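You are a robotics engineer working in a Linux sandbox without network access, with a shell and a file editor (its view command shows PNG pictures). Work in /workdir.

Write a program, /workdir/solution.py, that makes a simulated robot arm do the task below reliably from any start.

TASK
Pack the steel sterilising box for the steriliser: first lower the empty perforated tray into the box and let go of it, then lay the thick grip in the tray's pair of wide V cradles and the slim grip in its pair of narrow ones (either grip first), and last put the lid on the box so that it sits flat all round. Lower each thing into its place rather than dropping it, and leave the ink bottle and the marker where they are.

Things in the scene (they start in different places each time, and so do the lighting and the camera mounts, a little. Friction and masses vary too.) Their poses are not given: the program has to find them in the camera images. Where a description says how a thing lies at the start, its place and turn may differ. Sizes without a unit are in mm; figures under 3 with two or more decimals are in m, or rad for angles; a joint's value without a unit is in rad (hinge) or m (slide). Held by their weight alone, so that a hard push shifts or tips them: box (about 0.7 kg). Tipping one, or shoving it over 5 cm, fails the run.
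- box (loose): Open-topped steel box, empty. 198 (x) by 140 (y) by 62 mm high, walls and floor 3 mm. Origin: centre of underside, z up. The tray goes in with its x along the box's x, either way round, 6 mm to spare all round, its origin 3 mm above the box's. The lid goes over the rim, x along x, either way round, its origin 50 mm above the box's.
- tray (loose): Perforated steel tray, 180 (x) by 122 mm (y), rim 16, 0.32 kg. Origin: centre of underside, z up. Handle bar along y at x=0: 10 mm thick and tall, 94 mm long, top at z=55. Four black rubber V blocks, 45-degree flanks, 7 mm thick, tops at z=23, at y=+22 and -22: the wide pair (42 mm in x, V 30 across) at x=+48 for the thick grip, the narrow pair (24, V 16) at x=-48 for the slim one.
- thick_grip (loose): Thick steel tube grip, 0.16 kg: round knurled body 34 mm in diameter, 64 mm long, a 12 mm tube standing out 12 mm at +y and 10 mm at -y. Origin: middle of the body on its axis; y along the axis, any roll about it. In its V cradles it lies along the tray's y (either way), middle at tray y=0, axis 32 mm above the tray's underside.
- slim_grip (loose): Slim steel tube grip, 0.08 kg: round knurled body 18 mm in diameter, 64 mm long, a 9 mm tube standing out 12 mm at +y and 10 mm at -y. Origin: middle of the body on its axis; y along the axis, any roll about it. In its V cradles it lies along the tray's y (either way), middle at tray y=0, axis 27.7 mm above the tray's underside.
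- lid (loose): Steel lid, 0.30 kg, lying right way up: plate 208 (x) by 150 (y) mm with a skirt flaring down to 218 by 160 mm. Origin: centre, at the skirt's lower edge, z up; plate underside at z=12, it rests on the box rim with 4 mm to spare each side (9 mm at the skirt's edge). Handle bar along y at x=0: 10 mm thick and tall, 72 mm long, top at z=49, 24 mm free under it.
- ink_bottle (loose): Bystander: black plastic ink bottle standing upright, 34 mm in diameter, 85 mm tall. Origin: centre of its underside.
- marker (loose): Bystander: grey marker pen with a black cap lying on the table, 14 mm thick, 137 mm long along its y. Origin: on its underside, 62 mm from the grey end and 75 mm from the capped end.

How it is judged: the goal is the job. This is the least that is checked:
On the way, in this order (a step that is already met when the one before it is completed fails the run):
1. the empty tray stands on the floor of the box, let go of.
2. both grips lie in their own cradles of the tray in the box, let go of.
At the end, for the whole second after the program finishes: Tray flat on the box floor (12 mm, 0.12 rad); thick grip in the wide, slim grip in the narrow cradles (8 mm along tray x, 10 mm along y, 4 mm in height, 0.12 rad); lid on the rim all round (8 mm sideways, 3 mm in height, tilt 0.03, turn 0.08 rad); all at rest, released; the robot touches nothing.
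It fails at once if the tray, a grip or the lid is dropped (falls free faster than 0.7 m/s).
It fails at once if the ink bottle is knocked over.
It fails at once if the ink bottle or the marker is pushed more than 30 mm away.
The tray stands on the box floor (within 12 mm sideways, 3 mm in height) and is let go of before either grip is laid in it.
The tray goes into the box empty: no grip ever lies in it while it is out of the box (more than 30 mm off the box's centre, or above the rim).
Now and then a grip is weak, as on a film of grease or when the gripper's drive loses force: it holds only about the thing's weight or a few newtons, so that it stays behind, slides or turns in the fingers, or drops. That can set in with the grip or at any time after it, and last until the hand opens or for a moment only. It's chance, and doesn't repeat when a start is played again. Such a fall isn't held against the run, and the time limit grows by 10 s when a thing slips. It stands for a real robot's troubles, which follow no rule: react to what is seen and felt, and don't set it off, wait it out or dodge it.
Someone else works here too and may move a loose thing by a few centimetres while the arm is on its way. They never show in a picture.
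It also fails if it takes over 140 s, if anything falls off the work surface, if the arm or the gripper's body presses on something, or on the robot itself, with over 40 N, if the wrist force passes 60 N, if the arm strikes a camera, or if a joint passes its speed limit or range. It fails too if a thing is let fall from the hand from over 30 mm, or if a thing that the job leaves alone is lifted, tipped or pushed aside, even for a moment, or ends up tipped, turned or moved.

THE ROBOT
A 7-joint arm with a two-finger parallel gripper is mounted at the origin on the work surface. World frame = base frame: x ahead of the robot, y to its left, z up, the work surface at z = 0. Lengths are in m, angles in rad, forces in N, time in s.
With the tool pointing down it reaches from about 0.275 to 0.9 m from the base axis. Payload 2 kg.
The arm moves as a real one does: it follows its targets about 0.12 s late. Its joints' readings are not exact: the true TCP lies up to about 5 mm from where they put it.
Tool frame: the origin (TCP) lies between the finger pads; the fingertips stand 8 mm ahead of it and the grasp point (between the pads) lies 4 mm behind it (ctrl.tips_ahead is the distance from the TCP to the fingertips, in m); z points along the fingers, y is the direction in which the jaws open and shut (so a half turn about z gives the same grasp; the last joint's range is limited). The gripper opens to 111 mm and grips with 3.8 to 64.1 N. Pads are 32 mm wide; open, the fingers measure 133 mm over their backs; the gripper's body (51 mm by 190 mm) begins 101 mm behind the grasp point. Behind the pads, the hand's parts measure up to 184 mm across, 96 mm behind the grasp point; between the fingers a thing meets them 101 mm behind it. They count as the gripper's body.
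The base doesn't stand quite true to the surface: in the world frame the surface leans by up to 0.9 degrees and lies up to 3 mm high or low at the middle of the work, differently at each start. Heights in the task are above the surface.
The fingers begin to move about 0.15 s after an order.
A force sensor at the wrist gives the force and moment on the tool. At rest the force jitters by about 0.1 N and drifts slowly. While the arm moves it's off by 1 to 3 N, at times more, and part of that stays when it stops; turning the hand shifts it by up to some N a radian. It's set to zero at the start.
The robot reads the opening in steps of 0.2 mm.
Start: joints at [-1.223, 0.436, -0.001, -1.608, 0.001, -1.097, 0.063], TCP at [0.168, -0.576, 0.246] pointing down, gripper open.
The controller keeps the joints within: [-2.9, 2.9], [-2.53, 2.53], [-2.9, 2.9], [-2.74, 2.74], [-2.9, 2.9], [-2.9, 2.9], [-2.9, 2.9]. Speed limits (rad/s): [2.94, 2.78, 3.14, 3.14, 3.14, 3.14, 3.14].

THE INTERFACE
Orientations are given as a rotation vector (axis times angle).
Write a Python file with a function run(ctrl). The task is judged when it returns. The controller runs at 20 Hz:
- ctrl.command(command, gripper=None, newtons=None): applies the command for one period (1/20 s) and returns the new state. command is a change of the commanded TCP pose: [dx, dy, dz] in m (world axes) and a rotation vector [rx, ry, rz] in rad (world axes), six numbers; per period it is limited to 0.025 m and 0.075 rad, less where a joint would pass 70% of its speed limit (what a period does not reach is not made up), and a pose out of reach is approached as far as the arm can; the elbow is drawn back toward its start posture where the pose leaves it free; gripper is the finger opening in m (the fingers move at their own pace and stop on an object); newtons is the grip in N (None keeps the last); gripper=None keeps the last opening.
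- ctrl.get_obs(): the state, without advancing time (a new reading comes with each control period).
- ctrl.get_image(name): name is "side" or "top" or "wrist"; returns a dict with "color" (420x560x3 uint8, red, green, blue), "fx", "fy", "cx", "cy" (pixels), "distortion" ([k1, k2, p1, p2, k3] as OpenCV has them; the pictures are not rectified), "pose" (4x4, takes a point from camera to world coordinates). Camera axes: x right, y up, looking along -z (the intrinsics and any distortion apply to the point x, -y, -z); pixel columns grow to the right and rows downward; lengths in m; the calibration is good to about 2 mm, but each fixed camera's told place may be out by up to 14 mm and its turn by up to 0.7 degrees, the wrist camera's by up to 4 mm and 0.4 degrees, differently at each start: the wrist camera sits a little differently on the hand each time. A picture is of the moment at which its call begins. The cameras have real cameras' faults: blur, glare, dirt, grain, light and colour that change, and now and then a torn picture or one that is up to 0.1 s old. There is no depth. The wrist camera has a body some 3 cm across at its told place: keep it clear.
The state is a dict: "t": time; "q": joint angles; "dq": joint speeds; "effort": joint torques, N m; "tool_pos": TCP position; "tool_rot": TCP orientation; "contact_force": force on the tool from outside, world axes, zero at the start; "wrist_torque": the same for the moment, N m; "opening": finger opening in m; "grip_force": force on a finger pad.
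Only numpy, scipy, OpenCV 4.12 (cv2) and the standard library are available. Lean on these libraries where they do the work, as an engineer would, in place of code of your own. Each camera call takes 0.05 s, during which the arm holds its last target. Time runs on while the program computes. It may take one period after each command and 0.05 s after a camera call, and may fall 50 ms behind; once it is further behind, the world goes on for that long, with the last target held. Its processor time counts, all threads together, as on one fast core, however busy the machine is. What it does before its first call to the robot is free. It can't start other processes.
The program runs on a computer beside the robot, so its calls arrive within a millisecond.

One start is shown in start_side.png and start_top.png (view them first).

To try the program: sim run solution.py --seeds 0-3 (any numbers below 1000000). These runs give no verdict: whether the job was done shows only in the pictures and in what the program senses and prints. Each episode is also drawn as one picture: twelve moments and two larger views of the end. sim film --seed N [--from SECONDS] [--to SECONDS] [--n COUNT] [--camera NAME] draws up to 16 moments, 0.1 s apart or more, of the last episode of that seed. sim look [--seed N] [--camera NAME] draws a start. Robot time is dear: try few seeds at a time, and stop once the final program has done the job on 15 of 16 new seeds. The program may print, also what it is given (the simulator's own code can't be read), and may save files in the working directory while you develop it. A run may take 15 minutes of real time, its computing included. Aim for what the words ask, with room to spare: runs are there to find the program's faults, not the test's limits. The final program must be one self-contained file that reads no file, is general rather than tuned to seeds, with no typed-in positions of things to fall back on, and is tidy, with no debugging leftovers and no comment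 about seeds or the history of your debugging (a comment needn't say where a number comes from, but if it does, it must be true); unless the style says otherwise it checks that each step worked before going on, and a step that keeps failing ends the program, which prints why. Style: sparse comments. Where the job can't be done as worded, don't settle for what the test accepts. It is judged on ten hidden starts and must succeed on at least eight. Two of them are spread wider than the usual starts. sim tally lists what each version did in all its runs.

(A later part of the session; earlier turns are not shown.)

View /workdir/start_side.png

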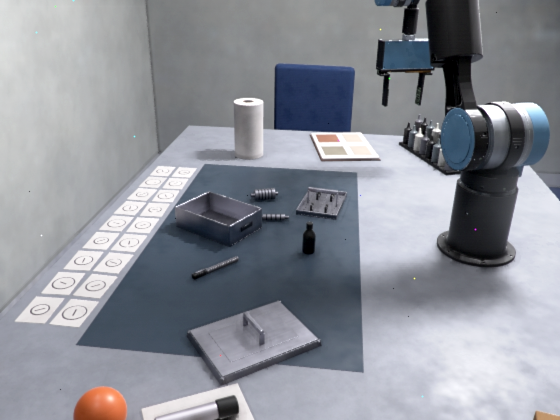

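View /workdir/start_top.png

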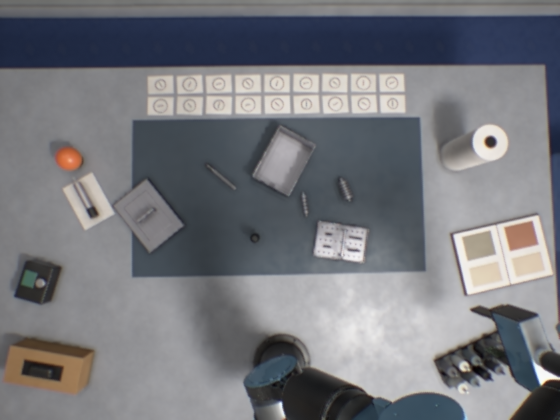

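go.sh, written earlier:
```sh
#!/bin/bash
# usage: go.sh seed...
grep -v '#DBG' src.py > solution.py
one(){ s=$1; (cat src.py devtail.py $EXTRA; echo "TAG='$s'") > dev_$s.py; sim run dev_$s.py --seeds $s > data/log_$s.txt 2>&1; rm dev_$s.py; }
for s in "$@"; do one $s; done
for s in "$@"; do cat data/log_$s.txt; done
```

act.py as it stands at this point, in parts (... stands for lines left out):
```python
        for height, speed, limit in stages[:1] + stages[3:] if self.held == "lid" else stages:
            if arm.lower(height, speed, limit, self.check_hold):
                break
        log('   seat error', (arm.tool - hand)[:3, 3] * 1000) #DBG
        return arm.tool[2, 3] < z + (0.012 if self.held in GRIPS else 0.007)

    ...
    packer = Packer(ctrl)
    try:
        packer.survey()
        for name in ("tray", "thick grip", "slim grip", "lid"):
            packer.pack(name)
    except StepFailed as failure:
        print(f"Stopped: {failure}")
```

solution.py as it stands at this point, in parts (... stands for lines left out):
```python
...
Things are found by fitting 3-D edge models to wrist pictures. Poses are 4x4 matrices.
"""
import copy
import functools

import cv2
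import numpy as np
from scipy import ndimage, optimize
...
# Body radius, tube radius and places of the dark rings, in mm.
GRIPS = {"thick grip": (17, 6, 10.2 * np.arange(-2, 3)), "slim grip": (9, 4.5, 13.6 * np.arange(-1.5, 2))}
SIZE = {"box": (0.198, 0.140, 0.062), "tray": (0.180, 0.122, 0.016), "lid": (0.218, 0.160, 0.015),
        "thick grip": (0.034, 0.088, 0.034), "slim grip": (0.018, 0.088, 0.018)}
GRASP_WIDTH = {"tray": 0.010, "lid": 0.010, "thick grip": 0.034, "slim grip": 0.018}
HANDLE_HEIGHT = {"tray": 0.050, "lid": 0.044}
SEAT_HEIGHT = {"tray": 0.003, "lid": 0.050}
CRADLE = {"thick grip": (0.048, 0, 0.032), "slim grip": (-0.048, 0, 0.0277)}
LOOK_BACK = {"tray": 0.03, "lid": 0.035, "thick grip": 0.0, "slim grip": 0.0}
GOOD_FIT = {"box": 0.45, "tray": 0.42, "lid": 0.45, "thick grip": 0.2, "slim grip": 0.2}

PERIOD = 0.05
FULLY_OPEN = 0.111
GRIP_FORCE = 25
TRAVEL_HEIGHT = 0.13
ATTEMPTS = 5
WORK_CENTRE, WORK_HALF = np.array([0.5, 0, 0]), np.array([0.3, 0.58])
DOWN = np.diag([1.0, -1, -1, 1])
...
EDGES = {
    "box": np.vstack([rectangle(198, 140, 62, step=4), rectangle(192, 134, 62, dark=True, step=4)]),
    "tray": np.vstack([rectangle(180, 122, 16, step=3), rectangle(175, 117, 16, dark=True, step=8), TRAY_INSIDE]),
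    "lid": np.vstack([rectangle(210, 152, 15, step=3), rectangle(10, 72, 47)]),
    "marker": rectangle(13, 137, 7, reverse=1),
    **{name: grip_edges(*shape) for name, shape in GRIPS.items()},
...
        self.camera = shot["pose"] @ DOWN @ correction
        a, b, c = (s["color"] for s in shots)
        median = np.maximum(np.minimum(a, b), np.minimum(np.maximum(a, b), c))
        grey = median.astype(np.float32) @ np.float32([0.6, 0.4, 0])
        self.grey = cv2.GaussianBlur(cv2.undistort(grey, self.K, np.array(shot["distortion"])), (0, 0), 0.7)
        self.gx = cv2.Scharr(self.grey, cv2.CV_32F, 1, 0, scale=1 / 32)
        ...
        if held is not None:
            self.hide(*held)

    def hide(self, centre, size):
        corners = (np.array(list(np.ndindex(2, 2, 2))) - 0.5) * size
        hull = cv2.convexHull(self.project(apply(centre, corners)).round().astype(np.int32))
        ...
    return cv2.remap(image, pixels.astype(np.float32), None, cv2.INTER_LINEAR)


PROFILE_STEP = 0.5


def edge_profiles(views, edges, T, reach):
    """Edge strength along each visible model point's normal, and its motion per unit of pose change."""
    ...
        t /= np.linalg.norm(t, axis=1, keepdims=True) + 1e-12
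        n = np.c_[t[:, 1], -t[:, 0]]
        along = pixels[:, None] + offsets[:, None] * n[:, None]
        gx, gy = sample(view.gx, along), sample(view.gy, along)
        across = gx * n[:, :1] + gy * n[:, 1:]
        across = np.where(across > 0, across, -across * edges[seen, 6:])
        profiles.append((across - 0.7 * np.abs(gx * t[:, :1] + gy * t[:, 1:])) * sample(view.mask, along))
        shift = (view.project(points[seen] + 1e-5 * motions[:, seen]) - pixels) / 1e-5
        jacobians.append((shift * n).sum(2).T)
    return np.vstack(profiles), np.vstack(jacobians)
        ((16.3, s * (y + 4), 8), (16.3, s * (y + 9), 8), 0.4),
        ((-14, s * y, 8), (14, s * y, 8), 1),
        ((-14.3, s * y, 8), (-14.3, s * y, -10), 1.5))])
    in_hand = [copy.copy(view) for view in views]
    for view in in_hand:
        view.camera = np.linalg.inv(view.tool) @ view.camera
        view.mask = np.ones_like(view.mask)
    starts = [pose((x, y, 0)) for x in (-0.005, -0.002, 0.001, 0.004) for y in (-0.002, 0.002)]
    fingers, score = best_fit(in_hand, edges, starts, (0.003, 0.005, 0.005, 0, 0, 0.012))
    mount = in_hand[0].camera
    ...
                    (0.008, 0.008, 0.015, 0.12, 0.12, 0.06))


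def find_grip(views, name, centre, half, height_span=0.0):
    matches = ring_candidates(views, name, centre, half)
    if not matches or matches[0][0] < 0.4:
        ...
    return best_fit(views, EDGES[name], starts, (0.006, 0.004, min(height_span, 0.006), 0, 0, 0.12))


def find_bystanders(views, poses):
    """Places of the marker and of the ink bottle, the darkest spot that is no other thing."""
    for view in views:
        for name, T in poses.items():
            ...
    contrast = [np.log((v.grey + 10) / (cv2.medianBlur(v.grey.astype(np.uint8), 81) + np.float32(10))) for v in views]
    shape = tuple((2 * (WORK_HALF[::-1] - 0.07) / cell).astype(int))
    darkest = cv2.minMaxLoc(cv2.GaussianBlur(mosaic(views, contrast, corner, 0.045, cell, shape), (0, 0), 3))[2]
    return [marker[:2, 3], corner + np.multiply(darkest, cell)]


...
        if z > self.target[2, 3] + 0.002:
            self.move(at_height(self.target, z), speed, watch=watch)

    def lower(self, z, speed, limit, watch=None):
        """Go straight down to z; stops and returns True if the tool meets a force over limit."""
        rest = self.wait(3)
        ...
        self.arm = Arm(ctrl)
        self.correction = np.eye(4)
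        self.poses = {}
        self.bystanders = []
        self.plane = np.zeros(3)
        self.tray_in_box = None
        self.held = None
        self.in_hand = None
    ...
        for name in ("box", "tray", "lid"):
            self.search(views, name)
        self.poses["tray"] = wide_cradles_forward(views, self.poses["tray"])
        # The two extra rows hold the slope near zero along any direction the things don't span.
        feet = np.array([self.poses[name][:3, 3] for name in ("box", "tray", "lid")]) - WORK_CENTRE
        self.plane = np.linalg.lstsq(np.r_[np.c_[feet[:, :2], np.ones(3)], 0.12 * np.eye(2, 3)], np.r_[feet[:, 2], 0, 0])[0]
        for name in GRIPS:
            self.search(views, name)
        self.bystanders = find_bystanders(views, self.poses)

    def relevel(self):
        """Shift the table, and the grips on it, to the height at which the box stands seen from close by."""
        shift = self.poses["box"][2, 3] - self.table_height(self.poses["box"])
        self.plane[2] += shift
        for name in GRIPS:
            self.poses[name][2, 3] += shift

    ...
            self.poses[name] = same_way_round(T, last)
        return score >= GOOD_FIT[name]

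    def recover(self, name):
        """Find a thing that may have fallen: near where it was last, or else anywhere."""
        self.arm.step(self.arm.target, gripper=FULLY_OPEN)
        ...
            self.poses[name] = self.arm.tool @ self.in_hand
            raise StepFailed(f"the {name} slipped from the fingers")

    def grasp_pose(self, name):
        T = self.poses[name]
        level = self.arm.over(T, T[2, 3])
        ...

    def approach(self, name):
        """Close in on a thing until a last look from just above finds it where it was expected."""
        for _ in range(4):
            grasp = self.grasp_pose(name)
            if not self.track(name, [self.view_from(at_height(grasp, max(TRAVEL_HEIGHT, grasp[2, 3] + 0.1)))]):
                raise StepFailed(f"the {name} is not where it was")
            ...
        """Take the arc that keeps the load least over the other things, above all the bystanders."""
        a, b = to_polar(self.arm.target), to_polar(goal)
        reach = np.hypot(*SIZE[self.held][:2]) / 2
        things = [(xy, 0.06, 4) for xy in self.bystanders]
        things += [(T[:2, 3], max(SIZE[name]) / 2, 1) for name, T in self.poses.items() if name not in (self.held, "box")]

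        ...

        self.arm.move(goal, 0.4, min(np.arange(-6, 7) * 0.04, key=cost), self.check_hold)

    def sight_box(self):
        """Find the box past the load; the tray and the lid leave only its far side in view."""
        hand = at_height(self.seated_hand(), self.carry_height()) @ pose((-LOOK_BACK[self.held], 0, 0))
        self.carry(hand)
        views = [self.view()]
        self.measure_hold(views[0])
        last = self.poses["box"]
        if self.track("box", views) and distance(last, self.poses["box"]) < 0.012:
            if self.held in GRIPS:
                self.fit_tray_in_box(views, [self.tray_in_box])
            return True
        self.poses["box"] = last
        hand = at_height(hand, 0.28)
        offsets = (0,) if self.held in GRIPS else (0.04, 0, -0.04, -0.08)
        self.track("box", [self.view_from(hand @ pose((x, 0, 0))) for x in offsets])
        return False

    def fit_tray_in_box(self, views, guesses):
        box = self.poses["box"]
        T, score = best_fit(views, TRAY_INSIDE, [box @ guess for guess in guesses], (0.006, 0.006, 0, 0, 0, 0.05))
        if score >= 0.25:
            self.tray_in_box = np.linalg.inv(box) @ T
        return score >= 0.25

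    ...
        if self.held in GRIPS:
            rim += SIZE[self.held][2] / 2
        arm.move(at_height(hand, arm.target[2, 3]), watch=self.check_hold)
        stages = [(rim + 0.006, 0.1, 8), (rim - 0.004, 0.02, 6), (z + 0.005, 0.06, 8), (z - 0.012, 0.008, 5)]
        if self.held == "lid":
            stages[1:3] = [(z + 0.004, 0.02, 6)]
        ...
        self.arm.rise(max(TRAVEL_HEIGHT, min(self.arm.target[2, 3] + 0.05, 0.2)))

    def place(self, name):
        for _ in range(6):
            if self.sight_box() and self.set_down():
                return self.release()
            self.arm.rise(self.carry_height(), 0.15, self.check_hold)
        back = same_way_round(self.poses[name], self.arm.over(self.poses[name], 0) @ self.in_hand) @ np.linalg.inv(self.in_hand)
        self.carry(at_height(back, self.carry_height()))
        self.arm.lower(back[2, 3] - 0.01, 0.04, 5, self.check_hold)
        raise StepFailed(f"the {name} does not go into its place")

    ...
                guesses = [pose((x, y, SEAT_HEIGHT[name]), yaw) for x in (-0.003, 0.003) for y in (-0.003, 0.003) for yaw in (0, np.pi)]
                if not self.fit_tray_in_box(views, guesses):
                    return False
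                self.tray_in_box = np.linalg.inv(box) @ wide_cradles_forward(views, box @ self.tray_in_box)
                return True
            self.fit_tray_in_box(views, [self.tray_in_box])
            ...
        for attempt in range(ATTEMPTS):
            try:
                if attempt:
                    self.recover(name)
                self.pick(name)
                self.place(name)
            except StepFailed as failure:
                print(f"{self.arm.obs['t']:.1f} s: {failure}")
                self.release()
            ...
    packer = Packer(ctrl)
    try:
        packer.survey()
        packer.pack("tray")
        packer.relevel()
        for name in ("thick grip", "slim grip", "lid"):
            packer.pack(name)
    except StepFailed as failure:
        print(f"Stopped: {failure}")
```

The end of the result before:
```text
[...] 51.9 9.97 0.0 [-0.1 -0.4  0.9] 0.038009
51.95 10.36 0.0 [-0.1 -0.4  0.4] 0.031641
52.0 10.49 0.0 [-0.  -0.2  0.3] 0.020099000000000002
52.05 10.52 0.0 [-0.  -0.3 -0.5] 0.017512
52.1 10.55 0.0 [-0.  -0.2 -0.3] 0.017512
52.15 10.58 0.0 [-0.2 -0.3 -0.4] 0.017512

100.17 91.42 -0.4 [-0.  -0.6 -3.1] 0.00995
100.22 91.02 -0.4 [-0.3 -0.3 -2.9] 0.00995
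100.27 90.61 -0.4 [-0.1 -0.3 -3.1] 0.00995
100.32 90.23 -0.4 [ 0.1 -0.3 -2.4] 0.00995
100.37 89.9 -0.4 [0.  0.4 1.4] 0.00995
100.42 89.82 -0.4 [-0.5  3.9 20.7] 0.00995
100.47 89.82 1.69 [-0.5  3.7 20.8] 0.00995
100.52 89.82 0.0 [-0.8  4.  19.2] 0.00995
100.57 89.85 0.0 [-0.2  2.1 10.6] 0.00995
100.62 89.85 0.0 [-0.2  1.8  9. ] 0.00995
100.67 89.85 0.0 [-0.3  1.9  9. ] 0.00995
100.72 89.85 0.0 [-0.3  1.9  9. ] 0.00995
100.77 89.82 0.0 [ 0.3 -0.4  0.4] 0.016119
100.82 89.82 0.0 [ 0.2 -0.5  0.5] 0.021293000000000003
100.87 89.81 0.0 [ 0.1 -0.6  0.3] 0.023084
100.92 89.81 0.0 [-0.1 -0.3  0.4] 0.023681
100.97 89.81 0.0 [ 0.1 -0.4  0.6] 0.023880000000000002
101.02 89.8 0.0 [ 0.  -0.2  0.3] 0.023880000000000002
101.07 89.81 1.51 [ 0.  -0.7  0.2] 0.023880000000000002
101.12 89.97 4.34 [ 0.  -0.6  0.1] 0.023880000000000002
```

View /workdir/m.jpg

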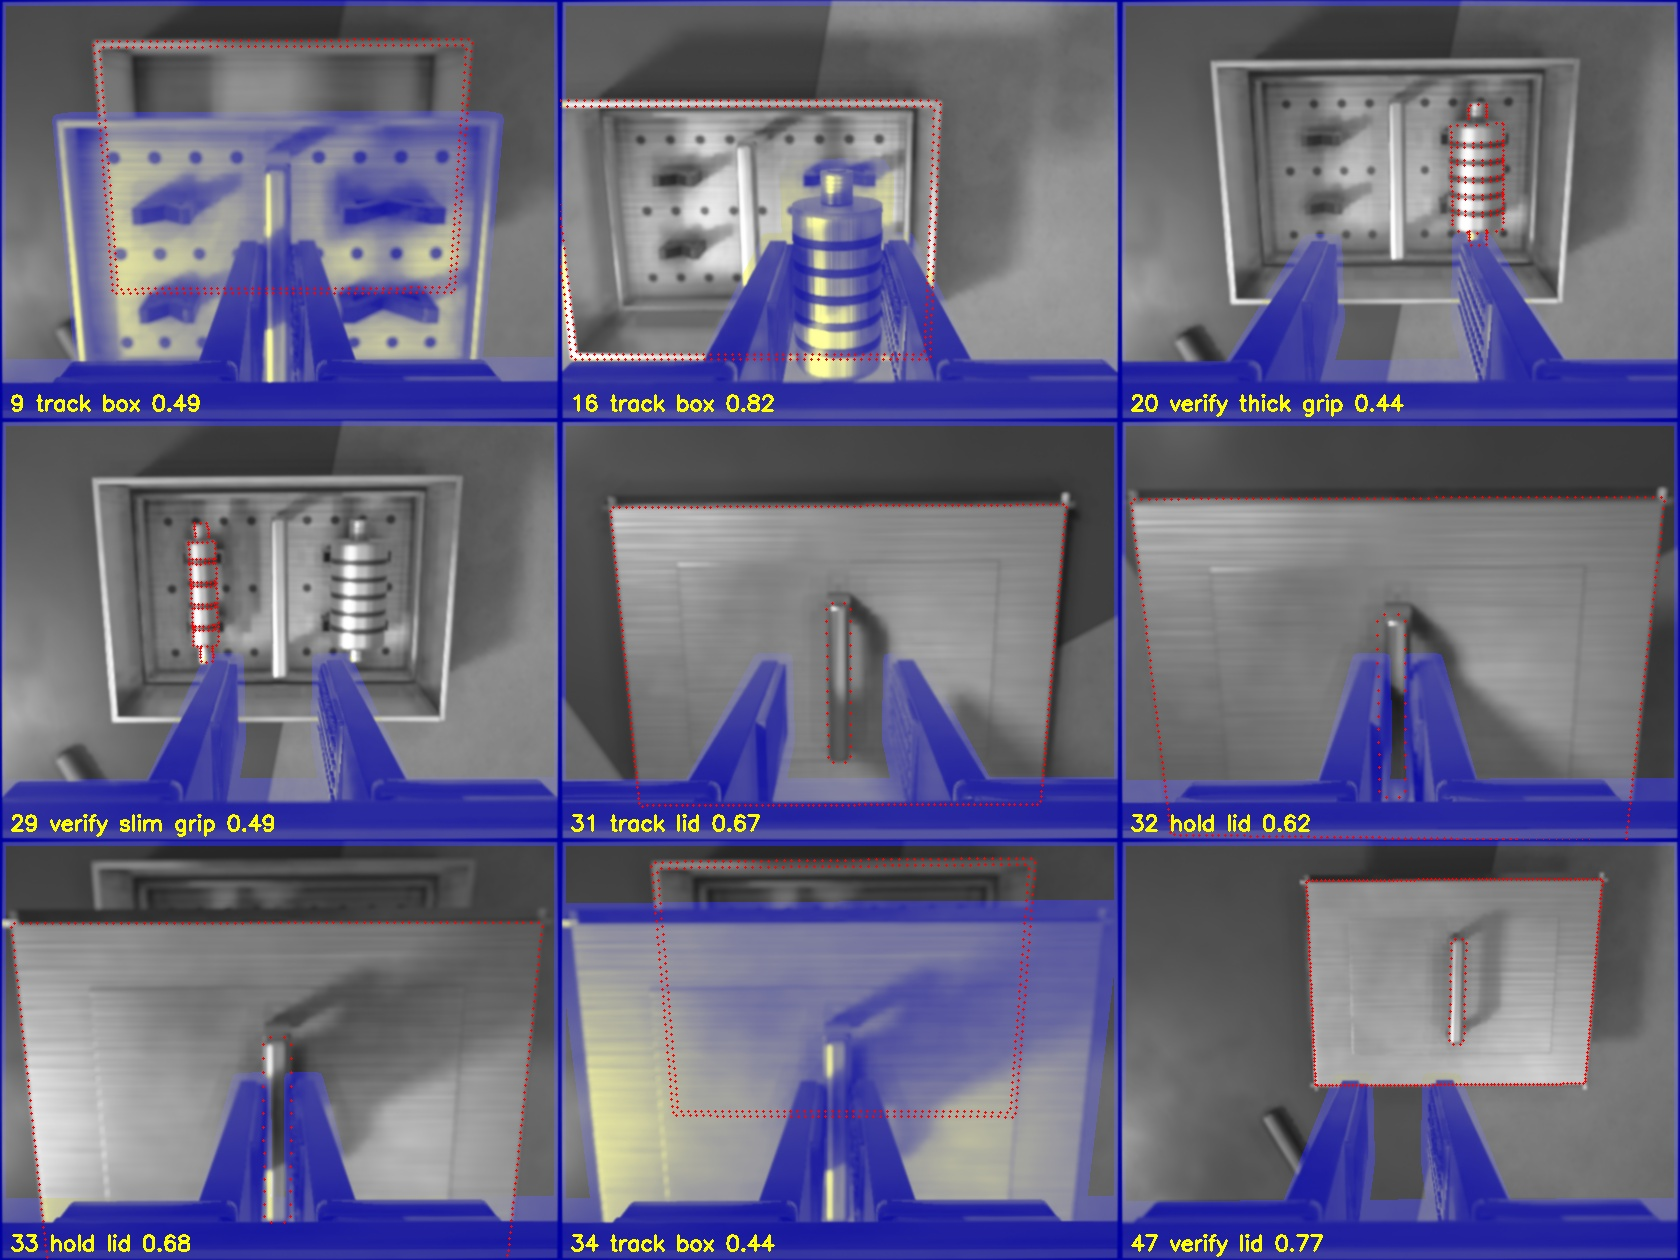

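```bash
cd /workdir; cp data/last_0.pk data/last_0a.pk; cp data/last_22.pk data/last_22a.pk; cat > ed.py <<'E'
s=open('src.py').read()
def rep(a,b):
    global s
    assert s.count(a)==1,(s.count(a),a)
    s=s.replace(a,b)
def between(a,b,new):
    global s
    i=s.index(a);j=s.index(b,i);s=s[:i]+new+s[j:]
def save():
    open('src.py','w').write(s)
    open('solution.py','w').write(''.join(l for l in s.splitlines(True) if '#DBG' not in l))
E
python3 - <<'E'
from ed import *
rep('rectangle(210, 152, 15, step=3)','rectangle(208, 150, 15, step=3)')
rep('"box": 0.45, "tray": 0.42, "lid": 0.45, "thick grip": 0.2, "slim grip": 0.2','"box": 0.33, "tray": 0.42, "lid": 0.45, "thick grip": 0.22, "slim grip": 0.22')
rep('''        grey = median.astype''','''        darkest = np.minimum(np.minimum(median[..., 0], median[..., 1]), median[..., 2])
        # The core of a highlight can overflow to black.
        median[(darkest < 40) & (cv2.morphologyEx(darkest, cv2.MORPH_CLOSE, np.ones((15, 15))) > 240)] = 255
        grey = median.astype''')
rep('''        gx, gy = sample(view.gx, along), sample(view.gy, along)
        across = gx * n[:, :1] + gy * n[:, 1:]
        across = np.where(across > 0, across, -across * edges[seen, 6:])
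        profiles.append((across - 0.7 * np.abs(gx * t[:, :1] + gy * t[:, 1:])) * sample(view.mask, along))
''','''        profiles.append(edge_strength(view, along, t, edges[seen, 6:]))
''')
rep('''PROFILE_STEP = 0.5

''','''def edge_strength(view, pixels, tangents, reverse):
    """How well the picture agrees with each model point (a row) at each of its pixels."""
    gx, gy = sample(view.gx, pixels), sample(view.gy, pixels)
    tx, ty = tangents[:, :1], tangents[:, 1:]
    across = gx * ty - gy * tx
    across = np.where(across > 0, across, -across * reverse)
    return (across - 0.7 * np.abs(gx * tx + gy * ty)) * sample(view.mask, pixels)

''')
rep('PERIOD = 0.05\n','PROFILE_STEP = 0.5\nPERIOD = 0.05\n')
between('def find_grip','def find_bystanders','''def shift_scores(views, edges, T, shifts):
    """Edge score of the pose T moved by each of shifts, which are along its own axes."""
    points, tangents = apply(T, edges[:, :3]), edges[:, 3:6] @ T[:3, :3].T
    scores = np.zeros(len(shifts))
    for view in views:
        pixels = view.project(points)
        if sample(view.mask, pixels[None]).any():
            t = view.project(points + 1e-4 * tangents) - pixels
            t /= np.linalg.norm(t, axis=1, keepdims=True) + 1e-12
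            moved = view.project(points[:, None] + shifts @ T[:3, :3].T)
            scores += edge_strength(view, moved, t, edges[:, 6:]).mean(0)
    return scores


def fit_grip(views, name, guess, height_span=0.0):
    """The rings repeat, so a dense search goes before the refinement."""
    heights = np.linspace(-height_span, height_span, 1 + 2 * round(height_span / 0.008))
    shifts = np.array(list(itertools.product(np.arange(-3, 4) * 0.003, np.arange(-13, 14) * 0.0013, heights)))
    starts = []
    for yaw in np.arange(-3, 4) * 0.08:
        scores = shift_scores(views, EDGES[name], guess @ pose(yaw=yaw), shifts)
        starts.append((scores.max(), guess @ pose(yaw=yaw) @ pose(shifts[scores.argmax()])))
    starts = [T for _, T in sorted(starts, key=lambda start: -start[0])[:3]]
    return best_fit(views, EDGES[name], starts, (0.002, 0.001, min(height_span, 0.004), 0, 0, 0.04))


def find_grip(views, name, centre, half, height_span=0.0):
    matches = ring_candidates(views, name, centre, half)
    fits = [fit_grip(views, name, T, height_span) for score, T in matches[:2] if score > max(0.35, 0.85 * matches[0][0])]
    return max(fits, key=lambda fit: fit[1], default=(pose(centre), 0.0))


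''')
rep('import functools\n','import functools\nimport itertools\n')
rep('''    return [marker[:2, 3], corner + np.multiply(darkest, cell)]''','''    return {"marker": marker, "ink bottle": pose((*(corner + np.multiply(darkest, cell)), 0))}''')
rep('"""Places of the marker','"""Poses of the marker')
rep('self.bystanders = []','self.bystanders = {}')
rep('[(xy, 0.06, 4) for xy in self.bystanders]','[(T[:2, 3], 0.06, 4) for T in self.bystanders.values()]')
rep('''"slim grip": (0.018, 0.088, 0.018)}''','''"slim grip": (0.018, 0.088, 0.018),
        "marker": (0.014, 0.15, 0.014), "ink bottle": (0.034, 0.034, 0.085)}''')
between('''        # The two extra rows''','''        for name in GRIPS:
            self.search''','''        self.footing = {name: T[:3, 3].copy() for name, T in self.poses.items()}
        self.fit_table()
''')
rep('''        self.plane = np.zeros(3)
''','''        self.footing = {}
        self.close_footing = {}
        self.plane = np.zeros(3)
''')
between('    def relevel','    def recover','''    def fit_table(self):
        """Plane through the spots where things stood; those seen only from afar share an unknown offset."""
        spots = [(p, 1, 0.4) for p in self.footing.values()] + [(p, 0, 1) for p in self.close_footing.values()]
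        rows = np.array([weight * np.r_[p[:2] - WORK_CENTRE[:2], 1, far, p[2]] for p, far, weight in spots])
        rows = np.r_[rows, np.diag([0.08, 0.08, 0, 0.1, 0])]
        self.plane = np.linalg.lstsq(rows[:, :4], rows[:, 4])[0][:3]

    def note_footing(self, name, spot):
        if name not in self.close_footing and abs(spot[2] - self.table_height(pose(spot))) < 0.011:
            self.close_footing[name] = np.array(spot)
            self.fit_table()

    def track(self, name, views):
        """Update a thing's pose, allowing for its having been moved; False if it isn't seen."""
        last = self.poses[name]
        if name in GRIPS:
            T, score = fit_grip(views, name, last)
            moved, moved_score = find_grip(views, name, last[:3, 3], 0.07)
        else:
            T, score = refine(views, EDGES[name], last, (0.008, 0.008, 0.010, 0, 0, 0.05))
            moved, moved_score = find_level(views, name, last[:3, 3], 0.07, yaw_of(last) + np.arange(-10, 11) * 0.06)
        if moved_score > score + 0.02:
            T, score = moved, moved_score
        if name == "box" and self.held == "lid":
            T, score = refine(views, EDGES[name], at_height(T, last[2, 3]), (0.003, 0.003, 0, 0, 0, 0.02))
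        log('track', name, T, score, views, self.arm.obs['t'], (T - last)[:3, 3] * 1000) #DBG
        if score >= GOOD_FIT[name]:
            self.poses[name] = same_way_round(T, last)
        return score >= GOOD_FIT[name]

''')
between('    def grasp_pose','    def seat(','''    def obstacles(self):
        """Points on the outlines of what the fingers could land on beside a grip."""
        things = {**self.bystanders, "box": self.poses["box"], "lid": self.poses["lid"]}
        outlines = [(T, np.array(SIZE[name][:2]) / MM) for name, T in things.items()]
        outlines += [(self.poses["box"], (192, 134)), (self.poses["box"] @ self.tray_in_box, (10, 94))]
        return np.vstack([apply(T, rectangle(*size, 0, step=2)[:, :3]) for T, size in outlines])

    def plan_grasp(self, name):
        """Hand pose and opening; beside an obstacle a grip is taken with less play or off its middle."""
        T = self.poses[name]
        level = self.arm.over(T, T[2, 3])
        if name not in GRIPS:
            return same_way_round(T @ pose((0, 0, HANDLE_HEIGHT[name] - 0.003), np.pi / 2) @ DOWN, level), 0.04
        points = apply(np.linalg.inv(level), self.obstacles())

        def merit(option):
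            along, left, right = option
            fingers = np.array([[-left], [right]]) + np.array([[-1], [1]]) * (GRASP_WIDTH[name] / 2 + 0.0055)
            clearance = np.maximum(abs(points[:, 0] - along) - 0.017, abs(points[:, 1] - fingers) - 0.0055).min(1)
            return np.minimum(clearance, 0.004).sum() + 0.3 * (left + right) - 0.15 * abs(along)

        plays = (0.01, 0.006, 0.003)
        along, left, right = max(itertools.product((0, -0.01, 0.01, -0.018, 0.018), plays, plays), key=merit)
        return level @ pose((along, (right - left) / 2, 0)), GRASP_WIDTH[name] + left + right

    def approach(self, name):
        """Close in on a thing until a last look from just above finds it where it was expected."""
        arm = self.arm
        for _ in range(4):
            grasp, opening = self.plan_grasp(name)
            arm.step(arm.target, gripper=0.09)
            if not self.track(name, [self.view_from(at_height(grasp, max(TRAVEL_HEIGHT, grasp[2, 3] + 0.1)))]):
                raise StepFailed(f"the {name} is not where it was")
            expected = self.poses[name]
            grasp, opening = self.plan_grasp(name)
            arm.step(arm.target, gripper=opening)
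            arm.move(at_height(grasp, arm.target[2, 3]))
            arm.move(at_height(grasp, max(grasp[2, 3] + 0.04, self.table_height(grasp) + 0.085)))
            if self.track(name, [self.view()]) and distance(self.poses[name], expected) < 0.008:
                grasp, opening = self.plan_grasp(name)
                arm.step(arm.target, gripper=opening)
                arm.move(at_height(grasp, arm.target[2, 3]))
                return grasp
        raise StepFailed(f"the {name} does not keep still")

    def reach_round_grip(self, name):
        """Feel for the surface under a grip, then stand the pads level with its axis."""
        arm, T, radius = self.arm, self.poses[name], SIZE[name][2] / 2
        touch = T[2, 3] - radius + self.ctrl.tips_ahead
        by_box = np.all(abs(apply(np.linalg.inv(self.poses["box"]), T[:3, 3])[:2]) < (0.135, 0.106))
        if arm.lower([(touch + 2 * radius + 0.004, 0.025 if by_box else 0.08), (touch + 0.006, 0.03),
                      (touch - 0.008, TOUCH_SPEED)], 4):
            log('   touch error', (arm.tool[2, 3] - touch) * 1000) #DBG
            if arm.tool[2, 3] > touch + 0.012:
                raise StepFailed(f"the fingers met something above the {name}")
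            floor = arm.tool[2, 3] - self.ctrl.tips_ahead
            if not by_box or floor < self.table_height(T) + 0.004:
                self.note_footing(name, np.r_[T[:2, 3], floor])
                self.poses[name] = at_height(T, floor + radius)
        arm.move(at_height(arm.target, max(self.poses[name][2, 3] + 0.001, arm.tool[2, 3] + 0.002)))

    def pick(self, name):
        arm = self.arm
        z = self.approach(name)[2, 3]
        if name in GRIPS:
            self.reach_round_grip(name)
        else:
            self.note_footing(name, self.poses[name][:3, 3])
            if arm.lower([(z + 0.02, 0.06), (z, 0.03)], 6):
                raise StepFailed(f"the fingers met something above the {name}'s handle")
        arm.jaws(0.0, GRIP_FORCE)
        log('   closed', arm.obs['t'], arm.opening, arm.obs['grip_force'], arm.obs['contact_force']) #DBG
        if abs(arm.opening - GRASP_WIDTH[name]) > 0.003:
            raise StepFailed(f"the fingers did not close on the {name}")
        # The jaws centre the thing and square it to themselves.
        seen = np.linalg.inv(arm.tool) @ self.poses[name]
        self.in_hand = same_way_round(pose((seen[0, 3], 0, seen[2, 3]), np.pi / 2) @ DOWN, seen)
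        self.held = name
        arm.rise(self.carry_height(), 0.2, self.check_hold)

    def carry_height(self):
        return TRAVEL_HEIGHT + (0.01 if self.held in GRIPS else 0.035)

    def measure_hold(self, view):
        """See how the load sits in the fingers; it may have slid or swung about the jaws' axis."""
        self.check_hold()
        name, views = self.held, [view.from_hand(view.hand_mask)]
        T, score = refine(views, EDGES[name], self.in_hand, (0.003, 0.001, 0 if name in GRIPS else 0.002, 0, 0, 0.01))
        if score < (0.42 if name in GRIPS else 0.55):
            starts = [pose((x, 0, z)) @ turned(np.eye(4), (0, pitch, 0)) @ self.in_hand
                      for x, z in ((0, 0), (0, 0.006), (-0.006, 0.003), (0.006, 0.003)) for pitch in np.arange(-3, 4) * 0.16]
            slid, slid_score = best_fit(views, EDGES[name], starts, (0.005, 0.002, 0.003, 0.03, 0.1, 0.02))
            if slid_score > score + 0.08:
                T, score = slid, slid_score
        log('hold', name, T, score, views, self.arm.obs['t'], (T - self.in_hand)[:3, 3] * 1000, self.arm.opening, self.arm.obs['grip_force']) #DBG
        if score >= GOOD_FIT[name]:
            self.in_hand = T

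''')
rep('''    def hide(self''','''    def from_hand(self, mask):
        """The same picture with the tool frame as its world."""
        view = copy.copy(self)
        view.camera, view.mask = np.linalg.inv(self.tool) @ self.camera, mask
        return view

    def hide(self''')
between('    in_hand = [copy.copy','    starts = [pose((x, y, 0))','    in_hand = [view.from_hand(np.ones_like(view.mask)) for view in views]\n')
between('    def lower(','    def jaws','''    def lower(self, stages, limit, watch=None):
        """Go straight down through stages of (height, speed); stops, returning True, on a force over limit."""
        forces = [self.wait(3)] * 8
        travel, arrived = 0.0, 0
        while arrived < 3:
            z = self.target[2, 3]
            allowed = max(z - stages[-1][0], 0)
            arrived += allowed < 1e-5
            top = z
            for height, speed in stages:
                if height < z:
                    allowed = min(allowed, speed * PERIOD + 0.2 * (z - top))
                    top = height
            travel = min(travel + 0.0007, allowed)
            self.step(pose((0, 0, -travel)) @ self.target)
            # The sensor wanders as the arm moves, so a touch is a rise over its recent readings.
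            forces.append(self.obs["contact_force"])
            rise, total = forces[-1] - np.median(forces[-16:-2], 0), forces[-1] - forces[0]
            if rise[2] > limit + (2 if travel > 0.001 else 0) or np.linalg.norm(total) > limit + 10:
                log('   contact', self.obs['t'], self.tool[2, 3], rise, total) #DBG
                self.step(at_height(self.target, self.tool[2, 3] + 0.0004))
                self.wait(2)
                return True
            if watch:
                watch()
        return False

''')
rep('GRIP_FORCE = 25\n','GRIP_FORCE = 25\nTOUCH_SPEED = 0.008\n')
between('    def sight_box','    def fit_tray_in_box','''    def sight_box(self):
        """Check the box's place past the load; the tray and the lid leave only its far side in view."""
        hand = self.arm.over(self.seat(self.held), self.carry_height())
        views = []
        for back in LOOK_BACK[self.held]:
            self.carry(hand @ pose((-back, 0, 0)))
            views.append(self.view())
        self.measure_hold(views[-1])
        last = self.poses["box"]
        if not self.track("box", views) or distance(last, self.poses["box"]) > 0.012:
            self.poses["box"] = last
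            return False
        if self.held in GRIPS:
            self.fit_tray_in_box(views, [self.tray_in_box])
        return True

    def scan_for_box(self):
        hand = self.arm.over(self.poses["box"], 0.22)
        offsets = {"tray": (0.02, -0.03, -0.08), "lid": (0.025, 0, -0.025, -0.05, -0.075, -0.1)}.get(self.held, (-0.03,))
        self.track("box", [self.view_from(hand @ pose((x, 0, 0))) for x in offsets])

''')
rep('{"tray": 0.03, "lid": 0.035, "thick grip": 0.0, "slim grip": 0.0}','{"tray": (0.025,), "lid": (0.033, 0.01), "thick grip": (0,), "slim grip": (0,)}')
between('        stages = [(rim + 0.006','        log(\'   seat error','''        inside = 0.02 if self.held == "lid" else 0.05
        arm.lower([(rim + 0.005, 0.1), (rim - 0.006, 0.02), (z + 0.005, inside), (z - 0.012, TOUCH_SPEED)], 5, self.check_hold)
''')
rep('''            self.arm.rise(self.carry_height(), 0.15, self.check_hold)
''','''            self.arm.rise(self.carry_height(), 0.15, self.check_hold)
            self.scan_for_box()
''')
rep('for _ in range(6):\n            if self.sight','for _ in range(4):\n            if self.sight')
rep('self.arm.lower(back[2, 3] - 0.01, 0.04, 5, self.check_hold)','self.arm.lower([(back[2, 3] + 0.01, 0.05), (back[2, 3] - 0.08, 0.015)], 5, self.check_hold)')
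rep('''                self.tray_in_box = np.linalg.inv(box) @ wide''','''                self.note_footing("box", box[:3, 3])
                self.tray_in_box = np.linalg.inv(box) @ wide''')
rep('''                    self.recover(name)
''','''                    self.recover(name)
                elif name in GRIPS:
                    self.poses[name][:3, 3] = self.on_table(name, self.poses[name])
''')
rep('''        packer.pack("tray")
        packer.relevel()
        for name in ("thick grip", "slim grip", "lid"):
''','''        for name in ("tray", "thick grip", "slim grip", "lid"):
''')
save()
E
./go.sh 0 11 31 37 | grep -v -E "search|flip"
```

```text
seed 0: ran (82.68 s, 5.62 s of it while the program computed)
  peaks (forces smoothed over 0.04 s; joint_speed as a share of its limit): {'wrist_N': 27.47, 'joint_speed': 0.37}
  printed:
    correction [ 0.1 -4.   2.4]
    5 track tray [465.6 382.3   5.7] yaw -0.804 tilt(0.000 0.000) score 0.74 14.0083 [-0.1 -0.3  4.4]
    6 track tray [465.3 382.1   5.1] yaw -0.804 tilt(0.000 0.000) score 0.72 15.475 [-0.2 -0.2 -0.6]
       closed 17.8083 0.01 24.9977 [-1.2 -0.9 -3.9]
    7 hold tray [ 0.7 -0.1 47.2] yaw 1.573 tilt(0.000 0.000) score 0.66 22.4583 [ 0.  -0.1 -0.1] 0.01 24.9979
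    8 track box [ 492.6 -367.    -1.3] yaw 2.543 tilt(0.000 0.000) score 0.68 22.4583 [-1.7  0.2  2.6]
       contact 26.475 0.049 [-0.3  1.   7.9] [-0.6  0.3  8.4]
       seat error [ 0.2 -0.4  0.1]
    9 track box [ 492.7 -367.1   -1.7] yaw 2.544 tilt(0.000 0.000) score 0.74 28.625 [ 0.1 -0.  -0.5]
    10 inbox tray [ 491.9 -368.4    1.3] yaw -0.597 tilt(0.000 0.000) score 0.72 [-0.   1.6  3. ]
    28.6 s: the tray is in place
    11 track thick grip [ 423.  -196.5   16.5] yaw 1.421 tilt(0.000 0.000) score 0.42 30.9333 [-2.4 -0.6  0. ]
    12 track thick grip [ 423.2 -196.8   16.5] yaw 1.429 tilt(0.000 0.000) score 0.43 32.2667 [ 0.2 -0.3  0. ]
       contact 35.275 0.0094 [-1.5  2.2 26.4] [-1.4  2.5 26.4]
       touch error 2.0027
       closed 36.075 0.0336 24.9627 [-0.8  1.2  7.8]
    13 hold thick grip [ 0.8 -0.1  2.3] yaw -1.572 tilt(0.000 0.000) score 0.57 39.125 [ 1.3 -0.1  0. ] 0.0336 24.9621
    14 track box [ 493.5 -366.3   -1.5] yaw 2.543 tilt(0.000 0.000) score 0.75 39.125 [0.8 0.7 0.3]
    15 inbox tray [ 492.2 -367.6    1.5] yaw -0.598 tilt(0.000 0.000) score 0.66 [0.4 1.7 3. ]
       contact 43.7667 0.0272 [-1.   1.4  8.6] [-0.1  0.8 12.6]
       seat error [ 0.  -0.1 -8.6]
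    16 track box [ 492.8 -367.1   -1.5] yaw 2.544 tilt(0.000 0.000) score 0.75 46.1167 [-0.7 -0.8 -0.1]
    17 inbox tray [ 491.7 -368.3    1.5] yaw -0.596 tilt(0.000 0.000) score 0.49 [0.3 1.6 3. ]
    18 verify thick grip [ 530.5 -396.7   33.5] yaw 2.547 tilt(0.000 0.000) score 0.48 [ 0.1 -1.7  0. ] 0.0012 0.0
    46.1 s: the thick grip is in place
    19 track slim grip [462.4  78.5  11.7] yaw 1.032 tilt(0.000 0.000) score 0.46 49.7167 [ 4.8 -1.5  0. ]
    20 track slim grip [462.1  78.3  11.7] yaw 1.037 tilt(0.000 0.000) score 0.43 50.9917 [-0.3 -0.2  0. ]
       contact 53.725 0.0118 [-1.6  0.1 11.7] [-1.6  0.  12.2]
       touch error 1.0876
       closed 54.475 0.0175 24.9995 [-0.8  0.4  1.2]
    21 hold slim grip [ 0.4 -0.2  1.3] yaw -1.570 tilt(0.000 0.000) score 0.51 58.075 [ 0.4 -0.2  0. ] 0.0175 24.9994
    22 track box [ 492.4 -368.1   -1.2] yaw 2.547 tilt(0.000 0.000) score 0.78 58.075 [-0.4 -0.9  0.3]
    23 inbox tray [ 492.1 -369.1    1.8] yaw -0.593 tilt(0.000 0.000) score 0.40 [-0.3  1.   3. ]
       contact 61.4583 0.0324 [-1.8  2.4 11.5] [-1.8  2.  11.6]
       seat error [-0.3 -0.3  1.6]
    24 track box [ 493.3 -367.7   -1.5] yaw 2.545 tilt(0.000 0.000) score 0.75 63.6583 [ 0.8  0.4 -0.3]
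    25 inbox tray [ 492.9 -369.1    1.5] yaw -0.595 tilt(0.000 0.000) score 0.50 [-0.5  1.3  3. ]
    26 verify slim grip [ 453.6 -342.5   29.2] yaw 2.541 tilt(0.000 0.000) score 0.48 [0.5 0.  0. ] -0.0052 0.0
    63.7 s: the slim grip is in place
    27 track lid [611.6 -99.6   2.8] yaw 2.076 tilt(0.000 0.000) score 0.79 67.5917 [ 0.2 -0.4  0.7]
    28 track lid [ 611.9 -100.5    2.8] yaw 2.081 tilt(0.000 0.000) score 0.74 68.9583 [ 0.3 -0.9 -0. ]
       closed 71.2167 0.01 24.9998 [-2.3 -0.4  3.7]
    29 hold lid [-0.3 -0.6 43.5] yaw -1.565 tilt(0.000 0.000) score 0.71 74.9667 [-0.3 -0.6  1.8] 0.01 25.0
    30 track box [ 492.8 -367.2   -1.5] yaw 2.542 tilt(0.000 0.000) score 0.75 74.9667 [-0.5  0.5  0. ]
       contact 77.7917 0.0923 [-0.4  0.8  9.2] [-1.   0.4  9.4]
       seat error [-0.1 -0.2  0.1]
    31 verify lid [ 491.4 -367.9   50.7] yaw 2.544 tilt(-0.016 0.011) score 0.81 [0.7 1.3 2.2] 0.0019 0.0198
    81.2 s: the lid is in place
seed 0 drawn, picture: /workdir/pics/film_12_0.png
1 run
seed 11: ran (80.83 s, 5.38 s of it while the program computed)
  peaks (forces smoothed over 0.04 s; joint_speed as a share of its limit): {'wrist_N': 13.1, 'joint_speed': 0.3}
  printed:
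    correction [-1.1 -4.2 -0.2]
    5 track tray [ 393.7 -410.    -2.1] yaw -1.644 tilt(0.000 0.000) score 0.78 16.5583 [1.9 1.7 0.6]
    6 track tray [ 393.9 -409.6   -2.4] yaw -1.644 tilt(0.000 0.000) score 0.76 17.975 [ 0.2  0.4 -0.3]
       closed 20.3 0.01 24.9999 [ 0.2 -0.2 -3.5]
    7 hold tray [-0.1  0.5 47.5] yaw 1.571 tilt(0.000 0.000) score 0.64 23.95 [-0.2  0.5  0.3] 0.01 25.0001
    8 track box [615.   93.4  -3.6] yaw 2.569 tilt(0.000 0.000) score 0.53 23.95 [0.7 2.6 3.7]
       contact 28.0833 0.0465 [-0.6  0.7  6.1] [-1.1 -0.7  6.5]
       seat error [ 0.4 -0.6 -0.3]
    9 track box [614.5  93.8  -4. ] yaw 2.563 tilt(0.000 0.000) score 0.82 30.2833 [-0.5  0.4 -0.3]
    10 inbox tray [616.6  91.6  -1. ] yaw -0.572 tilt(0.000 0.000) score 0.70 [-3.   0.6  3. ]
    30.3 s: the tray is in place
    11 track thick grip [622.7 268.   11.8] yaw 0.785 tilt(0.000 0.000) score 0.49 32.7333 [-2.7  3.8  0. ]
    12 track thick grip [624.  269.8  11.8] yaw 0.842 tilt(0.000 0.000) score 0.50 34.125 [1.2 1.8 0. ]
       contact 37.1583 0.0053 [-3.3 -0.4 10. ] [-3.4 -0.6 10.1]
       touch error 2.588
       closed 37.9583 0.0336 24.9983 [-0.9  0.4  6.7]
    13 hold thick grip [2.7 0.1 3. ] yaw 1.570 tilt(0.000 0.000) score 0.59 41.1583 [2.  0.1 0. ] 0.0336 24.998
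    14 track box [614.1  94.2  -5.4] yaw 2.564 tilt(0.000 0.000) score 0.79 41.1583 [-0.4  0.5 -1.4]
    15 inbox tray [615.9  92.   -2.4] yaw -0.572 tilt(0.000 0.000) score 0.72 [-2.7  0.9  3. ]
       contact 44.2917 0.0367 [-1.4  0.6  6.3] [-1.5  0.6  6.5]
       seat error [ 0.5 -0.4  4.2]
    16 track box [614.5  93.7  -4. ] yaw 2.563 tilt(0.000 0.000) score 0.82 46.6417 [ 0.4 -0.6  1.5]
    17 inbox tray [618.1  90.4  -1. ] yaw -0.579 tilt(0.000 0.000) score 0.49 [-4.8  0.8  3. ]
    18 verify thick grip [656.3  63.6  31. ] yaw 2.557 tilt(0.000 0.000) score 0.52 [-1.4 -1.5  0. ] -0.0052 0.0
    46.6 s: the thick grip is in place
    19 track slim grip [ 633.3 -336.6    7.1] yaw 2.170 tilt(0.000 0.000) score 0.48 48.9833 [1.9 4.5 0. ]
    20 track slim grip [ 633.1 -335.9    7.1] yaw 2.142 tilt(0.000 0.000) score 0.49 50.3667 [-0.2  0.7  0. ]
       contact 53.0583 0.0086 [-2.2  2.8 12. ] [-1.8  3.  11.8]
       touch error 2.5
       closed 53.8083 0.0175 24.9644 [-0.   0.4 -0.2]
    21 hold slim grip [1.  0.2 1.5] yaw -1.561 tilt(0.000 0.000) score 0.48 57.1583 [0.8 0.2 0. ] 0.0175 24.9639
    22 track box [614.1  94.2  -2.8] yaw 2.563 tilt(0.000 0.000) score 0.81 57.1583 [-0.4  0.6  1.2]
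    23 inbox tray [617.7  91.    0.2] yaw -0.579 tilt(0.000 0.000) score 0.43 [-4.8  0.7  3. ]
       contact 60.6833 0.0299 [-1.5  1.1  7.3] [-1.5  1.1  7.4]
       seat error [-0.2 -0.4  0.5]
    24 track box [614.5  93.8  -3.9] yaw 2.563 tilt(0.000 0.000) score 0.82 62.9333 [ 0.4 -0.5 -1.1]
    25 inbox tray [617.6  88.4  -0.9] yaw -0.611 tilt(0.000 0.000) score 0.19 [-5.6  2.8  3. ]
    26 verify slim grip [579.5 114.3  26.8] yaw 2.575 tilt(0.000 0.000) score 0.52 [ 2.7 -1.2  0. ] 0.0131 0.0
    62.9 s: the slim grip is in place
    27 track lid [348.7 288.   -4.9] yaw 0.163 tilt(0.000 0.000) score 0.75 64.8833 [-0.5  2.9  4.1]
    28 track lid [348.  288.2  -5.4] yaw 0.164 tilt(0.000 0.000) score 0.72 66.2417 [-0.6  0.2 -0.5]
       closed 68.4917 0.01 24.9991 [-0.2  0.3 -2.4]
    29 hold lid [ 0.2  0.5 42.4] yaw 1.571 tilt(0.000 0.000) score 0.75 73.1417 [-0.2  0.5  0.5] 0.01 25.0
    30 track box [614.5  93.   -3.9] yaw 2.569 tilt(0.000 0.000) score 0.49 73.1417 [-0.  -0.8  0. ]
       contact 75.975 0.089 [-1.2  0.5  7.8] [-1.4  0.5  7.8]
       seat error [ 0.4 -0.5  0.4]
    31 verify lid [616.9  90.8  48.3] yaw -0.574 tilt(0.009 0.000) score 0.80 [-3.2  0.5  2.2] -0.0014 0.0085
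    79.4 s: the lid is in place
seed 11 drawn, picture: /workdir/pics/film_13_11.png
1 run
seed 31: ran (81.33 s, 5.43 s of it while the program computed)
  peaks (forces smoothed over 0.04 s; joint_speed as a share of its limit): {'wrist_N': 22.76, 'joint_speed': 0.28}; upsets: ['tray was moved 18 mm at 13.2 s']
  printed:
    correction [-3.1  0.3  3.4]
    5 track tray [514.5 264.5   0.5] yaw -1.196 tilt(0.000 0.000) score 0.77 14.0083 [-0.7 20.4  4.3]
    6 track tray [514.  264.9   0.2] yaw -1.197 tilt(0.000 0.000) score 0.74 15.5833 [-0.6  0.4 -0.3]
       closed 17.9 0.01 24.9998 [-0.4 -0.4 -1.9]
    7 hold tray [ 0.1  0.2 46.6] yaw 1.571 tilt(0.000 0.000) score 0.63 22.45 [-0.5  0.2 -0. ] 0.01 24.9996
    8 track box [ 534.8 -469.8   -3.7] yaw 3.095 tilt(0.000 0.000) score 0.64 22.45 [1.5 3.5 0.5]
       contact 26.2667 0.0474 [-0.8 -0.7  6.7] [-0.8  0.3  6.7]
       seat error [ 0.1 -1.   1. ]
    9 track box [ 535.2 -469.8   -3.3] yaw 3.096 tilt(0.000 0.000) score 0.78 28.4667 [ 0.4 -0.   0.4]
    10 inbox tray [ 535.2 -471.1   -0.3] yaw 3.097 tilt(0.000 0.000) score 0.64 [-0.1  1.3  3. ]
    28.5 s: the tray is in place
    11 track thick grip [445.1  92.3  16.1] yaw 0.577 tilt(0.000 0.000) score 0.49 31.2167 [1.8 2.  0. ]
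    12 track thick grip [445.1  92.8  16.1] yaw 0.572 tilt(0.000 0.000) score 0.49 32.55 [0.  0.4 0. ]
       contact 35.4417 0.0091 [-3.4  0.6 15.8] [-3.   0.8 15.6]
       touch error 2.108
       closed 36.2417 0.0336 24.961 [-1.8  1.3 10.1]
    13 hold thick grip [ 0.9 -0.7  2. ] yaw -1.561 tilt(0.000 0.000) score 0.53 40.2417 [ 1.  -0.7  0. ] 0.0336 24.9611
    14 track box [ 535.3 -470.2   -3.1] yaw 3.094 tilt(0.000 0.000) score 0.76 40.2417 [ 0.1 -0.4  0.2]
    15 inbox tray [ 535.6 -471.2   -0.1] yaw 3.096 tilt(0.000 0.000) score 0.72 [-0.3  1.   3. ]
       contact 43.4833 0.0364 [-0.2  1.1  7.8] [0.  0.8 8. ]
       seat error [ 0.3 -0.4  2.4]
    16 track box [ 535.2 -469.9   -3.2] yaw 3.094 tilt(0.000 0.000) score 0.79 45.7833 [-0.1  0.3 -0.1]
    17 inbox tray [ 535.2 -470.2   -0.2] yaw 3.082 tilt(0.000 0.000) score 0.45 [0.  0.3 3. ]
    18 verify thick grip [ 488.4 -468.6   31.8] yaw 3.063 tilt(0.000 0.000) score 0.55 [-1.2  1.2  0. ] -0.0195 0.0
    45.8 s: the thick grip is in place
    19 track slim grip [652.6  99.8   8.1] yaw 0.650 tilt(0.000 0.000) score 0.48 48.5333 [-1.1  4.8  0. ]
    20 track slim grip [652.2 100.    8.1] yaw 0.678 tilt(0.000 0.000) score 0.47 49.8167 [-0.4  0.2  0. ]
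       contact 52.05 0.0124 [-2.2  0.7 11.1] [-2.4  0.9 11.4]
       touch error 5.3558
       closed 52.8 0.0175 24.8622 [-0.1  0.  -0.8]
    21 hold slim grip [ 1.2 -1.   0.7] yaw -1.562 tilt(0.000 0.000) score 0.50 56.65 [ 1. -1.  0.] 0.0175 24.8623
    22 track box [ 535.4 -469.2   -4.4] yaw 3.095 tilt(0.000 0.000) score 0.78 56.65 [ 0.2  0.7 -1.2]
    23 inbox tray [ 534.9 -470.    -1.4] yaw 3.100 tilt(0.000 0.000) score 0.40 [0.5 0.9 3. ]
       contact 59.7333 0.0316 [1.8 0.4 7. ] [1.8 0.3 7.5]
       seat error [ 0.7 -0.3  4.6]
    24 track box [ 535.2 -469.8   -3.2] yaw 3.095 tilt(0.000 0.000) score 0.78 62.0833 [-0.2 -0.6  1.2]
    25 inbox tray [ 534.6 -470.2   -0.2] yaw 3.089 tilt(0.000 0.000) score 0.34 [0.6 0.4 3. ]
    26 verify slim grip [ 580.3 -472.9   27.5] yaw -0.030 tilt(0.000 0.000) score 0.52 [2.2 0.3 0. ] 0.0223 0.0
    62.1 s: the slim grip is in place
    27 track lid [ 655.6 -123.     1.6] yaw 2.056 tilt(0.000 0.000) score 0.72 65.35 [1.4 4.6 3.8]
    28 track lid [ 655.3 -122.5    1.2] yaw 2.056 tilt(0.000 0.000) score 0.66 66.7083 [-0.4  0.4 -0.4]
       closed 68.9833 0.01 24.9989 [-1.4 -0.5  1.1]
    29 hold lid [ 0.1  0.8 41.1] yaw -1.575 tilt(0.000 0.000) score 0.71 73.9333 [-0.1  0.8 -0.1] 0.01 24.9987
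    30 track box [ 534.8 -469.8   -3.2] yaw 3.095 tilt(0.000 0.000) score 0.62 73.9333 [-0.4  0.1  0. ]
       contact 76.6083 0.0892 [-0.6 -0.4  5.2] [-1.   0.3  5.7]
       seat error [ 0.  -0.7  1. ]
    31 verify lid [ 535.  -470.9   48.8] yaw -0.051 tilt(0.005 0.009) score 0.78 [-0.3  1.1  2. ] -0.004 0.0109
    79.9 s: the lid is in place
seed 31 drawn, picture: /workdir/pics/film_14_31.png
1 run
seed 37: ran (77.08 s, 5.12 s of it while the program computed)
  peaks (forces smoothed over 0.04 s; joint_speed as a share of its limit): {'wrist_N': 23.0, 'joint_speed': 0.37}
  printed:
    correction [ 1.3 -1.6 -0.8]
    5 track tray [345.3 421.7  -7.3] yaw -0.848 tilt(0.000 0.000) score 0.70 13.5333 [-3.3 -0.1  5.9]
    6 track tray [344.7 421.5  -7.2] yaw -0.847 tilt(0.000 0.000) score 0.66 15.0 [-0.6 -0.2  0.1]
       closed 17.3 0.01 25.0 [ 0.3 -0.7 -2.2]
    7 hold tray [ 0.3  0.6 47.3] yaw 1.570 tilt(0.000 0.000) score 0.62 21.5 [0.  0.6 0.2] 0.01 25.0
    8 track box [705.9 -86.9   1.1] yaw 0.231 tilt(0.000 0.000) score 0.65 21.5 [-3.3  3.8  6.7]
       contact 25.6167 0.0499 [-1.   0.4  6.2] [-1.3  2.   6.3]
       seat error [ 0.6 -0.1 -1.9]
    9 track box [706.3 -87.9  -1.6] yaw 0.229 tilt(0.000 0.000) score 0.78 27.8667 [ 0.5 -1.  -2.7]
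    10 inbox tray [706.8 -88.6   1.4] yaw -2.910 tilt(0.000 0.000) score 0.66 [ 0.3 -0.8  3. ]
    27.9 s: the tray is in place
    11 track thick grip [503.3  52.9  13.8] yaw 2.568 tilt(0.000 0.000) score 0.43 29.7583 [-3.8  1.   0. ]
    12 track thick grip [503.3  53.2  13.8] yaw 2.574 tilt(0.000 0.000) score 0.44 31.15 [0.1 0.4 0. ]
       contact 34.0417 0.0071 [-3.1  2.7 21.3] [-2.9  2.1 21.3]
       touch error 2.3665
       closed 34.8417 0.0336 24.9967 [-0.4  1.4  4.6]
    13 hold thick grip [ 1.  -0.3  1.6] yaw 1.581 tilt(0.000 0.000) score 0.49 37.6917 [ 0.9 -0.3  0. ] 0.0336 24.9968
    14 track box [706.4 -88.1  -3. ] yaw 0.226 tilt(0.000 0.000) score 0.79 37.6917 [ 0.1 -0.2 -1.4]
    15 inbox tray [707.7 -88.5  -0. ] yaw -2.907 tilt(0.000 0.000) score 0.63 [ 1.1 -0.7  3. ]
       contact 40.7167 0.0378 [ 0.3 -0.3  5.6] [ 0.2 -0.1  5.4]
       seat error [ 0.2 -0.3  4.1]
    16 track box [706.4 -87.8  -1.5] yaw 0.229 tilt(0.000 0.000) score 0.77 42.9167 [-0.   0.2  1.5]
    17 inbox tray [707.  -88.2   1.5] yaw -2.899 tilt(0.000 0.000) score 0.47 [ 0.5 -0.5  3. ]
    18 verify thick grip [661.6 -99.5  33.5] yaw 0.239 tilt(0.000 0.000) score 0.50 [-1.2  0.1  0. ] -0.0031 0.0
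    42.9 s: the thick grip is in place
    19 track slim grip [466.9 -56.5   8.5] yaw 1.646 tilt(0.000 0.000) score 0.44 45.4167 [-0.3  1.   0. ]
    20 track slim grip [466.5 -56.1   8.5] yaw 1.674 tilt(0.000 0.000) score 0.44 46.7583 [-0.4  0.3  0. ]
       contact 49.5 0.0087 [-3.7  4.  25.4] [-4.   4.  25.4]
       touch error 1.2831
       closed 50.25 0.0175 24.9997 [ 0.3 -0.2 -0.9]
    21 hold slim grip [ 0.1 -0.   1. ] yaw -1.571 tilt(0.000 0.000) score 0.46 53.65 [ 0. -0.  0.] 0.0175 24.9994
    22 track box [706.2 -87.2  -2.4] yaw 0.234 tilt(0.000 0.000) score 0.79 53.65 [-0.2  0.7 -0.9]
    23 inbox tray [706.3 -88.2   0.6] yaw -2.895 tilt(0.000 0.000) score 0.36 [-0.2 -1.1  3. ]
       contact 56.8833 0.0322 [0.4 1.3 6.4] [0.3 1.3 6.4]
       seat error [ 0.8 -0.   2.8]
    24 track box [706.4 -87.9  -1.6] yaw 0.229 tilt(0.000 0.000) score 0.78 59.2333 [ 0.1 -0.7  0.9]
    25 inbox tray [706.9 -88.1   1.4] yaw -2.904 tilt(0.000 0.000) score 0.37 [ 0.5 -0.3  3. ]
    26 verify slim grip [752.  -78.   29.1] yaw 0.260 tilt(0.000 0.000) score 0.47 [1.9 0.8 0. ] 0.023 0.0
    59.2 s: the slim grip is in place
    27 track lid [ 374.  -273.9    3.7] yaw 2.171 tilt(0.000 0.000) score 0.77 61.4917 [-3.1  1.2  7.6]
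    28 track lid [ 374.8 -273.6    3.9] yaw 2.170 tilt(0.000 0.000) score 0.74 62.7583 [0.8 0.3 0.2]
       closed 65.025 0.01 24.9998 [ 0.1  0.3 -2.2]
    29 hold lid [ 0.  -0.6 42. ] yaw 1.563 tilt(0.000 0.000) score 0.65 69.575 [ 0.2 -0.6  1.2] 0.01 24.9991
    30 track box [706.3 -87.4  -1.6] yaw 0.230 tilt(0.000 0.000) score 0.61 69.575 [-0.1  0.5 -0. ]
       contact 72.3 0.0913 [-0.9  1.4 12. ] [-1.2  1.6 12.5]
       seat error [ 0.1 -0.1  0.9]
    31 verify lid [705.7 -89.   51. ] yaw 0.221 tilt(0.024 0.018) score 0.78 [-0.9 -1.4  2.6] -0.0088 0.03
    75.7 s: the lid is in place
seed 37 drawn, picture: /workdir/pics/film_15_37.png
1 run
```

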